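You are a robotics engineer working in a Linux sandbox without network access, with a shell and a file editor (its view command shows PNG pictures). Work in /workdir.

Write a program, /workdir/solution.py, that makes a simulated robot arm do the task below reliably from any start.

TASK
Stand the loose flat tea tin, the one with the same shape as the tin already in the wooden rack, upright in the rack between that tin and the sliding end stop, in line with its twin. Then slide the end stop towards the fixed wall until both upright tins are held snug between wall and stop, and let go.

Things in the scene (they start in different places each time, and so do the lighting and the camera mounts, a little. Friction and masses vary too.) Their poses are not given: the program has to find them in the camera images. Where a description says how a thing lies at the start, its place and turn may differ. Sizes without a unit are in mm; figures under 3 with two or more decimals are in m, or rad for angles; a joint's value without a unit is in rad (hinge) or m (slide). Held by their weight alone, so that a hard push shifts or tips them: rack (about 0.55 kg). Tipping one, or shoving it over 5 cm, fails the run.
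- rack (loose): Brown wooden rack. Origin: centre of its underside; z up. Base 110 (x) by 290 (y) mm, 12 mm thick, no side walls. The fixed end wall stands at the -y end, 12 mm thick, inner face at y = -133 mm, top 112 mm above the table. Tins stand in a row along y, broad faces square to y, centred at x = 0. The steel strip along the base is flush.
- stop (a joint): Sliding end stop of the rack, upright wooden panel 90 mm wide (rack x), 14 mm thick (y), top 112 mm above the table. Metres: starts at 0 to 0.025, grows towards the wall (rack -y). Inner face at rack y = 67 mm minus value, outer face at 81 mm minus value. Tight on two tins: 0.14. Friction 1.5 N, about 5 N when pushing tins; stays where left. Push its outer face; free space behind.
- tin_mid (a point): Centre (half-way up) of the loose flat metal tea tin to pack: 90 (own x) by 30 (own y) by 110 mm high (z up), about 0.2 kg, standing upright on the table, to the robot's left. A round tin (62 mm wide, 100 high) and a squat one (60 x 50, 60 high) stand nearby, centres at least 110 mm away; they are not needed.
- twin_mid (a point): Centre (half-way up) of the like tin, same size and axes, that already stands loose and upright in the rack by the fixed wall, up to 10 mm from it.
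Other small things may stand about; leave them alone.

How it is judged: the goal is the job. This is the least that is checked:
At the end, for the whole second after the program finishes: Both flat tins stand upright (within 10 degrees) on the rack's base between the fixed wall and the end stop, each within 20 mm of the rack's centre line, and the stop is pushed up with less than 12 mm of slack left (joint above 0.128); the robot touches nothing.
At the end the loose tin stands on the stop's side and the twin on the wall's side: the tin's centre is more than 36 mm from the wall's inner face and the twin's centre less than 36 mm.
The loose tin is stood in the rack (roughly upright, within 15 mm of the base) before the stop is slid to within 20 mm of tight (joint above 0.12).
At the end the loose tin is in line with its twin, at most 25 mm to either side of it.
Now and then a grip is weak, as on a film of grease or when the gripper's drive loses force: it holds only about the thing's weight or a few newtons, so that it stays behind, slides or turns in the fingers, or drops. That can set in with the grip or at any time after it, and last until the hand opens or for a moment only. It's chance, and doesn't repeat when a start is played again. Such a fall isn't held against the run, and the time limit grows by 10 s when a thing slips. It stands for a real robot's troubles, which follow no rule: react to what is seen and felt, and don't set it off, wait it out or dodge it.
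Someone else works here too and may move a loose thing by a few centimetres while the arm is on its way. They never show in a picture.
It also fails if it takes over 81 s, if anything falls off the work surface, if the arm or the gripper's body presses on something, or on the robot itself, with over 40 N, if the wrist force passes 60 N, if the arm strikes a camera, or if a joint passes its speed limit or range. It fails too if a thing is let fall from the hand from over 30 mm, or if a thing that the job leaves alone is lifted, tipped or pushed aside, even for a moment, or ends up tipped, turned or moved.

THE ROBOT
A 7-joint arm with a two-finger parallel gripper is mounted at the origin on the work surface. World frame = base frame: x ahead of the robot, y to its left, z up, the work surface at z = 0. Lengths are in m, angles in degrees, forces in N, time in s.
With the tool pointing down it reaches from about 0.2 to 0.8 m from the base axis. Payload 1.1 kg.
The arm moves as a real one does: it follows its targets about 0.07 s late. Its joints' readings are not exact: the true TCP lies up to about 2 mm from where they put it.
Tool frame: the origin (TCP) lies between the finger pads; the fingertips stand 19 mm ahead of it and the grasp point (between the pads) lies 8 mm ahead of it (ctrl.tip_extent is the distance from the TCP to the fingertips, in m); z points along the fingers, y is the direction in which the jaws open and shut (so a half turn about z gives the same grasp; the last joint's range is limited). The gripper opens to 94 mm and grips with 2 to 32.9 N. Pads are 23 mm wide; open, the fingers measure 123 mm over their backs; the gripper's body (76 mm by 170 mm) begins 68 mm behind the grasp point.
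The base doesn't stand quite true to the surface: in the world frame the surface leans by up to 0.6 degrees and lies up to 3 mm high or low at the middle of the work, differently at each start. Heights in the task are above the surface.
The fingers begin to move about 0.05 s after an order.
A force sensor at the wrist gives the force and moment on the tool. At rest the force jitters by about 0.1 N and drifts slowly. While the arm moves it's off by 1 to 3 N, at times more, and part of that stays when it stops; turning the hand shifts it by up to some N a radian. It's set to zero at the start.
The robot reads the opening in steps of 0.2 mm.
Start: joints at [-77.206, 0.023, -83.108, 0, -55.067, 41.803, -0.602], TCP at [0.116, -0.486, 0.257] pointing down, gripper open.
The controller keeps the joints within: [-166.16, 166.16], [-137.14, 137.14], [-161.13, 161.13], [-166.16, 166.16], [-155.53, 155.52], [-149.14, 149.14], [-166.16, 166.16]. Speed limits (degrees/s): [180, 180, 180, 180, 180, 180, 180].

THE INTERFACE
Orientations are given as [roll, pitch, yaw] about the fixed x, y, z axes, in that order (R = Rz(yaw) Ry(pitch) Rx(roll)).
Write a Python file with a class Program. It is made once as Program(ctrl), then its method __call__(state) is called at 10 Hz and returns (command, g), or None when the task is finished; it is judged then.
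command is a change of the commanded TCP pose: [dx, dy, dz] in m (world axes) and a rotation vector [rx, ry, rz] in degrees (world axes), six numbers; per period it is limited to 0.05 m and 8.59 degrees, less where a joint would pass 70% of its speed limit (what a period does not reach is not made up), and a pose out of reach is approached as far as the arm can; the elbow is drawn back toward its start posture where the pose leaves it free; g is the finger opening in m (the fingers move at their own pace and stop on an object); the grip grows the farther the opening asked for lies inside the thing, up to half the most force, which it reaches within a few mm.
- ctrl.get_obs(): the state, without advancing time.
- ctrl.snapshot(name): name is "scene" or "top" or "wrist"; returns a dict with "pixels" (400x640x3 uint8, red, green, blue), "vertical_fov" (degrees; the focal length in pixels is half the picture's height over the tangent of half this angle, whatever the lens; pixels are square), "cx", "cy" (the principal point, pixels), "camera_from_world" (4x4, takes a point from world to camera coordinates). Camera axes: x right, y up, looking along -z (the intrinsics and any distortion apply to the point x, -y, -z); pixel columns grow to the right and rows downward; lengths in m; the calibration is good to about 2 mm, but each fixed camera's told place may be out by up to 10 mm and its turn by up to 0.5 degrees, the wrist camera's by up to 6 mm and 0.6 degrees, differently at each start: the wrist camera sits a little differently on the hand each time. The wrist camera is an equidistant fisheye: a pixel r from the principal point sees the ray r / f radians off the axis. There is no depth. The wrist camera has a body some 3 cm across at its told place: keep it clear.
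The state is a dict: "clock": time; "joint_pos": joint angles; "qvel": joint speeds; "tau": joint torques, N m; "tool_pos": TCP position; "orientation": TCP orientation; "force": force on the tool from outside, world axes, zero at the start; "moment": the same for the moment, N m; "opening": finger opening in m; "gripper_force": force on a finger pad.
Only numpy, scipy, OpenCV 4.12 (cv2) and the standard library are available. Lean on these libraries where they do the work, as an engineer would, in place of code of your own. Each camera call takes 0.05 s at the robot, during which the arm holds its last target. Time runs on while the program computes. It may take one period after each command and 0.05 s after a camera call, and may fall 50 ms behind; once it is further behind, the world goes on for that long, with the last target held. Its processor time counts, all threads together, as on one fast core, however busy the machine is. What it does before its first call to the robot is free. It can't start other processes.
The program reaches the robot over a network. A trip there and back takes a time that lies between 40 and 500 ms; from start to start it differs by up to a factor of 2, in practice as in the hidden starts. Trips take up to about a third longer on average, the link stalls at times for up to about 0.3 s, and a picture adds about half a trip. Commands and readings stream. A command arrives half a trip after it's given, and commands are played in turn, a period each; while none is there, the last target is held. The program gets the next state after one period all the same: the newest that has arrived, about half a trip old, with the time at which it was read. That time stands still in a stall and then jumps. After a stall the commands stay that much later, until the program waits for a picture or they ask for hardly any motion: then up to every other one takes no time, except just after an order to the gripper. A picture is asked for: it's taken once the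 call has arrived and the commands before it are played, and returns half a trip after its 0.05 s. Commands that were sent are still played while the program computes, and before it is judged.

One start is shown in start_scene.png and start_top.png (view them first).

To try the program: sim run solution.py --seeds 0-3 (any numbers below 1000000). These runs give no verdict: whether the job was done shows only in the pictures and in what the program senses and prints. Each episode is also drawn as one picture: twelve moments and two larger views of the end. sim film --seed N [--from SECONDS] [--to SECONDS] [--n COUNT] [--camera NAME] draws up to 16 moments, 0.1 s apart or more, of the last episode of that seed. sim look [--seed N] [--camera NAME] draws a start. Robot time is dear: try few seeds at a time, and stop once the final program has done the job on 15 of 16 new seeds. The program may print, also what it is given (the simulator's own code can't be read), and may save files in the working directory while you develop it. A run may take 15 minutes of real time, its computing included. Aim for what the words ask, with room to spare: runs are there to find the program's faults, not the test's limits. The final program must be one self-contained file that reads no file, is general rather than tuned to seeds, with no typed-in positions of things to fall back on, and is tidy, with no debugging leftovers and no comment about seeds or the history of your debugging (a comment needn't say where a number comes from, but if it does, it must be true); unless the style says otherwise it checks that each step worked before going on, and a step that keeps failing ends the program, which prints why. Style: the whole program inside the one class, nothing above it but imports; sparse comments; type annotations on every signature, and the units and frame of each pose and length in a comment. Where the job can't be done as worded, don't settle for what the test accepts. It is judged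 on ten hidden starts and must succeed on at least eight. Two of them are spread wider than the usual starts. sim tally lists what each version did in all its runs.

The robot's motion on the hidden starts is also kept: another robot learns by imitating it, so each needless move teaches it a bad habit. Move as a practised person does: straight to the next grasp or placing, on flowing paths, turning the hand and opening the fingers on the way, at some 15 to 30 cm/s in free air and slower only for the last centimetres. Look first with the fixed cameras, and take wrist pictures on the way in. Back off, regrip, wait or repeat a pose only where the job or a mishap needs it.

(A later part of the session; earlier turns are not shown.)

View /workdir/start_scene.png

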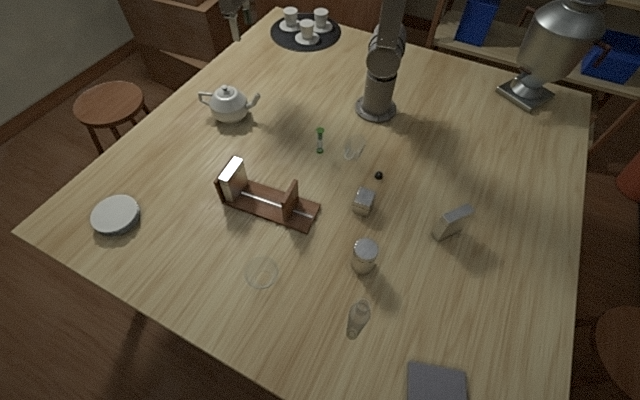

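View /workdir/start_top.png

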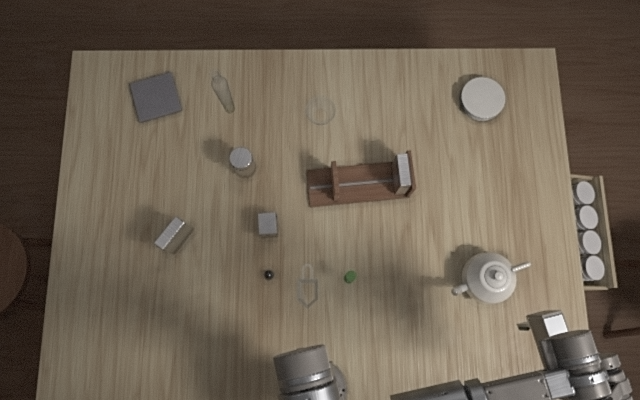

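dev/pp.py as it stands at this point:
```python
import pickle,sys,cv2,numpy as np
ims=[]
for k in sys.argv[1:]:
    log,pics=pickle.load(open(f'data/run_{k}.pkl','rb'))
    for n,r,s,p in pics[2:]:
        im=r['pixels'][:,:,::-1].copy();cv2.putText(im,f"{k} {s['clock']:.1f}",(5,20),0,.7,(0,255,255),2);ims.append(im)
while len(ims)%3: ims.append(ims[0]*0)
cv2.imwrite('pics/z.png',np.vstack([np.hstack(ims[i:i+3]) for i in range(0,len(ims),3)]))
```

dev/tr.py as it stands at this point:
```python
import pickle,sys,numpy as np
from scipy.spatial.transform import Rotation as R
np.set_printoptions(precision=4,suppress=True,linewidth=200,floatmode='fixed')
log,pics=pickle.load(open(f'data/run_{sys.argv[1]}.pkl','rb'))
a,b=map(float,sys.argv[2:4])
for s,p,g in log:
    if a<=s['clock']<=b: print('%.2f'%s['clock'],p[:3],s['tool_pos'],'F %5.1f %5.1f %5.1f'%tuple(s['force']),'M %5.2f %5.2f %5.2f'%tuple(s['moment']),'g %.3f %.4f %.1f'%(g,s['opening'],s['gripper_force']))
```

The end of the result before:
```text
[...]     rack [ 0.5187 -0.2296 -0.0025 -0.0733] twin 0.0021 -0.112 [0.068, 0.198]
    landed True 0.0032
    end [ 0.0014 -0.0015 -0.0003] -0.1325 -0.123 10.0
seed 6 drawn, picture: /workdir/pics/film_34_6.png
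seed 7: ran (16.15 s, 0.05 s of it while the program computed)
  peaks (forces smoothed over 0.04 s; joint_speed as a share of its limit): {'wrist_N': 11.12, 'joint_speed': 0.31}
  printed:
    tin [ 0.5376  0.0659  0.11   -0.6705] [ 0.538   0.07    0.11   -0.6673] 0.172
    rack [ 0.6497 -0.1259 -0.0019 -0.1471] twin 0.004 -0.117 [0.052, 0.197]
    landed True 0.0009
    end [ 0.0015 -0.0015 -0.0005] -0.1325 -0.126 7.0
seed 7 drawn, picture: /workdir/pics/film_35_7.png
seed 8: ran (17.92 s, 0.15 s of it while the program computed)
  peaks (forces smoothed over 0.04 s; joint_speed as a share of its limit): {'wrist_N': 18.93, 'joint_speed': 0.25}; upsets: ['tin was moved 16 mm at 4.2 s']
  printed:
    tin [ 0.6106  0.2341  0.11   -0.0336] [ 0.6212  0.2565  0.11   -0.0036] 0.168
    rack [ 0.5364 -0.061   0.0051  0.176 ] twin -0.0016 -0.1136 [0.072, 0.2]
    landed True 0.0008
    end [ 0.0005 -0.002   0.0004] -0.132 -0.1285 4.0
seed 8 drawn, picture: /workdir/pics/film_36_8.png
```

```bash
cd /workdir; python3 dev/pp.py 1 2 3 5 8; python3 - <<'E'
import pickle,numpy as np
for k,t in ((2,3.8),(3,3.5),(8,4.2)):
    log,pics=pickle.load(open(f'/workdir/data/run_{k}.pkl','rb'))
    T=np.array([l[0]['clock'] for l in log]);P=np.array([l[0]['tool_pos'] for l in log])
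    tin={2:(0.632,0.167),3:(.555,.30),8:(.612,.24)}[k]
    p=np.array([np.interp(t,T,c) for c in P.T]);print(k,p,np.linalg.norm(p-[*tin,.055]),np.linalg.norm(p[:2]-tin),pics[2][2]['clock'])
E
python3 dev/tr.py 1 9.2 15 | cut -c1-130
```

View /workdir/pics/z.png

```text
2 [0.50722002 0.10742734 0.1814783 ] 0.18739184892475477 0.13827127605678946 4.4083
3 [0.40377445 0.11861521 0.19031836] 0.2721776434073161 0.23615590339728545 4.45
8 [0.50702748 0.1817022  0.17653881] 0.1708494806964432 0.12007440989938821 4.6667
9.21 [ 0.5559 -0.2836  0.1482] [ 0.5496 -0.2865  0.2003] F   0.4   1.7  -1.6 M  0.02  0.04 -0.03 g 0.016 0.0305 16.1
9.30 [ 0.5559 -0.2836  0.1337] [ 0.5557 -0.2870  0.1926] F   1.2   2.2  -1.1 M -0.01 -0.03 -0.03 g 0.016 0.0305 16.1
9.42 [ 0.5559 -0.2836  0.1191] [ 0.5581 -0.2865  0.1782] F  -0.0   1.9  -2.3 M -0.01 -0.01 -0.02 g 0.016 0.0305 16.1
9.52 [ 0.5559 -0.2836  0.1059] [ 0.5570 -0.2849  0.1617] F  -0.4   1.7  -2.0 M  0.01  0.03 -0.02 g 0.016 0.0305 16.1
9.62 [ 0.5559 -0.2836  0.0989] [ 0.5564 -0.2842  0.1445] F  -0.1   0.6  -1.2 M -0.01  0.01 -0.03 g 0.016 0.0305 16.1
9.71 [ 0.5559 -0.2836  0.0966] [ 0.5563 -0.2840  0.1319] F   0.5   1.8  -1.1 M -0.01  0.01 -0.03 g 0.016 0.0305 16.1
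9.82 [ 0.5559 -0.2836  0.0947] [ 0.5556 -0.2835  0.1168] F   0.5   1.9  -1.3 M  0.02  0.06 -0.02 g 0.016 0.0305 16.1
9.93 [ 0.5559 -0.2836  0.0928] [ 0.5563 -0.2839  0.1061] F   0.1   1.3  -2.8 M -0.03 -0.01 -0.01 g 0.016 0.0305 16.1
10.03 [ 0.5559 -0.2836  0.0908] [ 0.5556 -0.2835  0.0987] F   0.4   1.3  -2.7 M -0.01  0.01 -0.02 g 0.016 0.0305 16.1
10.13 [ 0.5559 -0.2836  0.0889] [ 0.5559 -0.2837  0.0969] F   0.2   1.4   1.4 M  0.07  0.19 -0.02 g 0.016 0.0305 16.1
10.22 [ 0.5559 -0.2836  0.0969] [ 0.5567 -0.2841  0.0969] F   0.0   1.4   3.9 M  0.17  0.32 -0.02 g 0.038 0.0305 16.1
10.33 [ 0.5559 -0.2836  0.0969] [ 0.5577 -0.2846  0.0967] F  -0.7   1.7  11.1 M  0.31  0.47 -0.05 g 0.038 0.0303 16.2
10.38 [ 0.5559 -0.2836  0.1003] [ 0.5581 -0.2848  0.0967] F  -1.3   2.3  14.0 M  0.38  0.56 -0.07 g 0.038 0.0301 16.3
10.53 [ 0.5559 -0.2836  0.1106] [ 0.5585 -0.2851  0.0957] F  -0.3   1.5  -2.5 M  0.02  0.07 -0.03 g 0.038 0.0325 0.0
10.61 [ 0.5559 -0.2836  0.1277] [ 0.5582 -0.2849  0.0957] F   0.5   1.6  -1.1 M  0.01  0.04 -0.01 g 0.038 0.0368 0.0
10.72 [ 0.5559 -0.2835  0.1467] [ 0.5568 -0.2842  0.0957] F   0.3   0.9   0.4 M -0.02 -0.01 -0.02 g 0.038 0.0378 0.0
10.82 [ 0.5551 -0.2807  0.1593] [ 0.5536 -0.2825  0.0957] F   0.5   1.9  -0.7 M -0.06 -0.04 -0.03 g 0.038 0.0380 0.1
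10.91 [ 0.5531 -0.2733  0.1669] [ 0.5524 -0.2819  0.1025] F   0.5   1.8  -0.8 M -0.05  0.00 -0.03 g 0.000 0.0380 0.1
11.03 [ 0.5497 -0.2613  0.1696] [ 0.5546 -0.2830  0.1278] F  -0.8   0.4   1.2 M -0.01 -0.01 -0.03 g 0.000 0.0380 0.0
11.12 [ 0.5446 -0.2431  0.1694] [ 0.5563 -0.2836  0.1481] F   0.5   1.2   0.2 M -0.03 -0.02 -0.02 g 0.000 0.0380 0.0
11.22 [ 0.5376 -0.2183  0.1690] [ 0.5564 -0.2800  0.1622] F  -0.3   1.8  -0.1 M -0.02  0.05 -0.01 g 0.000 0.0364 0.0
11.28 [ 0.5297 -0.1904  0.1686] [ 0.5567 -0.2763  0.1690] F   0.8   1.7   0.8 M -0.03 -0.03 -0.02 g 0.000 0.0283 0.0
11.43 [ 0.5225 -0.1647  0.1682] [ 0.5517 -0.2604  0.1747] F   0.5   0.5  -1.0 M -0.04  0.00 -0.02 g 0.000 0.0040 0.0
11.53 [ 0.5171 -0.1453  0.1679] [ 0.5457 -0.2413  0.1735] F   0.7  -0.9  -0.9 M -0.02  0.01 -0.03 g 0.000 0.0004 0.0
11.61 [ 0.5135 -0.1325  0.1654] [ 0.5397 -0.2209  0.1730] F  -1.1   0.8  -0.5 M -0.01  0.01 -0.02 g 0.000 0.0004 0.0
11.72 [ 0.5112 -0.1244  0.1582] [ 0.5305 -0.1885  0.1729] F  -0.5  -0.1   0.5 M  0.06  0.02 -0.02 g 0.000 0.0004 0.0
11.81 [ 0.5102 -0.1210  0.1460] [ 0.5245 -0.1668  0.1730] F   0.3   2.5   0.1 M  0.10  0.04 -0.01 g 0.000 0.0004 0.0
11.93 [ 0.5102 -0.1210  0.1292] [ 0.5183 -0.1436  0.1726] F   0.6   2.0   1.2 M  0.11  0.04 -0.02 g 0.000 0.0004 0.0
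12.03 [ 0.5112 -0.1245  0.1164] [ 0.5153 -0.1309  0.1698] F   1.4   1.3   0.7 M  0.10  0.03 -0.02 g 0.000 0.0004 0.0
12.12 [ 0.5134 -0.1323  0.1084] [ 0.5122 -0.1235  0.1609] F   1.2   2.1  -0.4 M  0.09  0.02 -0.02 g 0.000 0.0004 0.0
12.22 [ 0.5167 -0.1443  0.1046] [ 0.5100 -0.1205  0.1488] F  -0.5   2.8   2.0 M  0.10  0.06 -0.03 g 0.000 0.0004 0.0
12.28 [ 0.5206 -0.1584  0.1028] [ 0.5109 -0.1207  0.1400] F   0.4   1.2  -0.1 M  0.05  0.03 -0.04 g 0.000 0.0004 0.0
12.43 [ 0.5245 -0.1727  0.1011] [ 0.5119 -0.1217  0.1180] F  -0.1   1.7   0.5 M  0.13  0.05 -0.03 g 0.000 0.0004 0.0
12.52 [ 0.5285 -0.1869  0.0993] [ 0.5135 -0.1289  0.1090] F  -0.2   2.3   2.2 M  0.11  0.00 -0.03 g 0.000 0.0004 0.0
12.62 [ 0.5324 -0.2011  0.0976] [ 0.5134 -0.1430  0.1009] F  -0.3   1.7  -0.3 M  0.11  0.06 -0.04 g 0.000 0.0004 0.0
12.72 [ 0.5363 -0.2153  0.0958] [ 0.5179 -0.1577  0.1002] F  -2.3   1.9   1.7 M  0.40  0.31 -0.08 g 0.000 0.0004 1.1
12.82 [ 0.5399 -0.2284  0.0939] [ 0.5232 -0.1740  0.1000] F  -0.5   3.3   1.0 M  0.38  0.28 -0.07 g 0.000 0.0004 1.1
12.93 [ 0.5419 -0.2356  0.0925] [ 0.5282 -0.1903  0.0995] F  -0.0   3.3   2.8 M  0.33  0.31 -0.09 g 0.000 0.0004 1.0
13.03 [ 0.5432 -0.2402  0.0915] [ 0.5329 -0.2043  0.0982] F  -1.8   3.6   2.4 M  0.36  0.22 -0.06 g 0.000 0.0004 1.0
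13.11 [ 0.5445 -0.2449  0.0904] [ 0.5365 -0.2159  0.0969] F  -0.7   4.7   2.5 M  0.35  0.17 -0.04 g 0.000 0.0004 1.0
13.22 [ 0.5458 -0.2495  0.0892] [ 0.5405 -0.2297  0.0948] F   1.2   2.4   2.7 M  0.30  0.07 -0.03 g 0.000 0.0004 0.9
13.32 [ 0.5470 -0.2541  0.0879] [ 0.5423 -0.2377  0.0930] F   0.5   3.6   1.1 M  0.31  0.05 -0.03 g 0.000 0.0004 0.8
13.39 [ 0.5483 -0.2587  0.0866] [ 0.5431 -0.2406  0.0924] F  -0.3   3.5   1.2 M  0.32  0.08 -0.02 g 0.000 0.0004 0.8
13.53 [ 0.5496 -0.2633  0.0853] [ 0.5447 -0.2463  0.0912] F  -0.7   3.7   1.7 M  0.37  0.16 -0.04 g 0.000 0.0004 1.0
13.62 [ 0.5506 -0.2669  0.0843] [ 0.5459 -0.2500  0.0902] F  -0.8   3.2   1.6 M  0.37  0.14 -0.05 g 0.000 0.0004 1.0
13.72 [ 0.5511 -0.2687  0.0838] [ 0.5474 -0.2550  0.0887] F  -0.4   3.5   1.2 M  0.37  0.13 -0.04 g 0.000 0.0004 1.0
13.82 [ 0.5516 -0.2706  0.0832] [ 0.5487 -0.2597  0.0874] F   0.6   3.4   0.7 M  0.38  0.11 -0.04 g 0.000 0.0004 1.0
13.93 [ 0.5521 -0.2722  0.0828] [ 0.5499 -0.2642  0.0861] F  -0.4   3.6   1.5 M  0.36  0.10 -0.04 g 0.000 0.0004 1.0
14.01 [ 0.5523 -0.2731  0.0825] [ 0.5506 -0.2672  0.0851] F   0.0   3.2   1.8 M  0.40  0.11 -0.04 g 0.000 0.0004 1.1
14.11 [ 0.5523 -0.2731  0.0825] [ 0.5512 -0.2693  0.0845] F  -0.2   3.6   2.2 M  0.41  0.10 -0.03 g 0.000 0.0004 1.1
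14.23 [ 0.5515 -0.2701  0.0832] [ 0.5517 -0.2713  0.0840] F  -0.4   3.7   2.7 M  0.42  0.13 -0.04 g 0.000 0.0004 1.2
14.32 [ 0.5490 -0.2612  0.0852] [ 0.5521 -0.2728  0.0836] F  -0.7   3.8   2.2 M  0.40  0.13 -0.03 g 0.000 0.0004 1.1
14.42 [ 0.5464 -0.2551  0.0890] [ 0.5523 -0.2733  0.0834] F  -1.3   4.7   3.1 M  0.55  0.22 -0.05 g 0.000 0.0004 1.7
14.53 [ 0.5439 -0.2549  0.0956] [ 0.5523 -0.2733  0.0834] F  -1.3   4.5   2.8 M  0.50  0.20 -0.04 g 0.000 0.0004 1.6
14.62 [ 0.5408 -0.2597  0.1062] [ 0.5523 -0.2733  0.0836] F   1.1   2.7  -0.8 M  0.31 -0.10  0.01 g 0.000 0.0004 0.6
14.73 [ 0.5363 -0.2673  0.1223] [ 0.5494 -0.2662  0.0855] F  -0.4   1.5  -0.1 M  0.09  0.04 -0.02 g 0.000 0.0004 0.0
14.81 [ 0.5302 -0.2772  0.1436] [ 0.5467 -0.2607  0.0888] F   0.2   2.1  -0.8 M  0.13  0.04 -0.03 g 0.000 0.0004 0.0
14.92 [ 0.5247 -0.2862  0.1628] [ 0.5437 -0.2565  0.0954] F   0.2   1.7   0.2 M  0.05  0.01 -0.03 g 0.000 0.0004 0.0
14.98 [ 0.5208 -0.2926  0.1765] [ 0.5404 -0.2543  0.0996] F   0.4   1.6  -0.2 M  0.13  0.02 -0.02 g 0.000 0.0004 0.0
```

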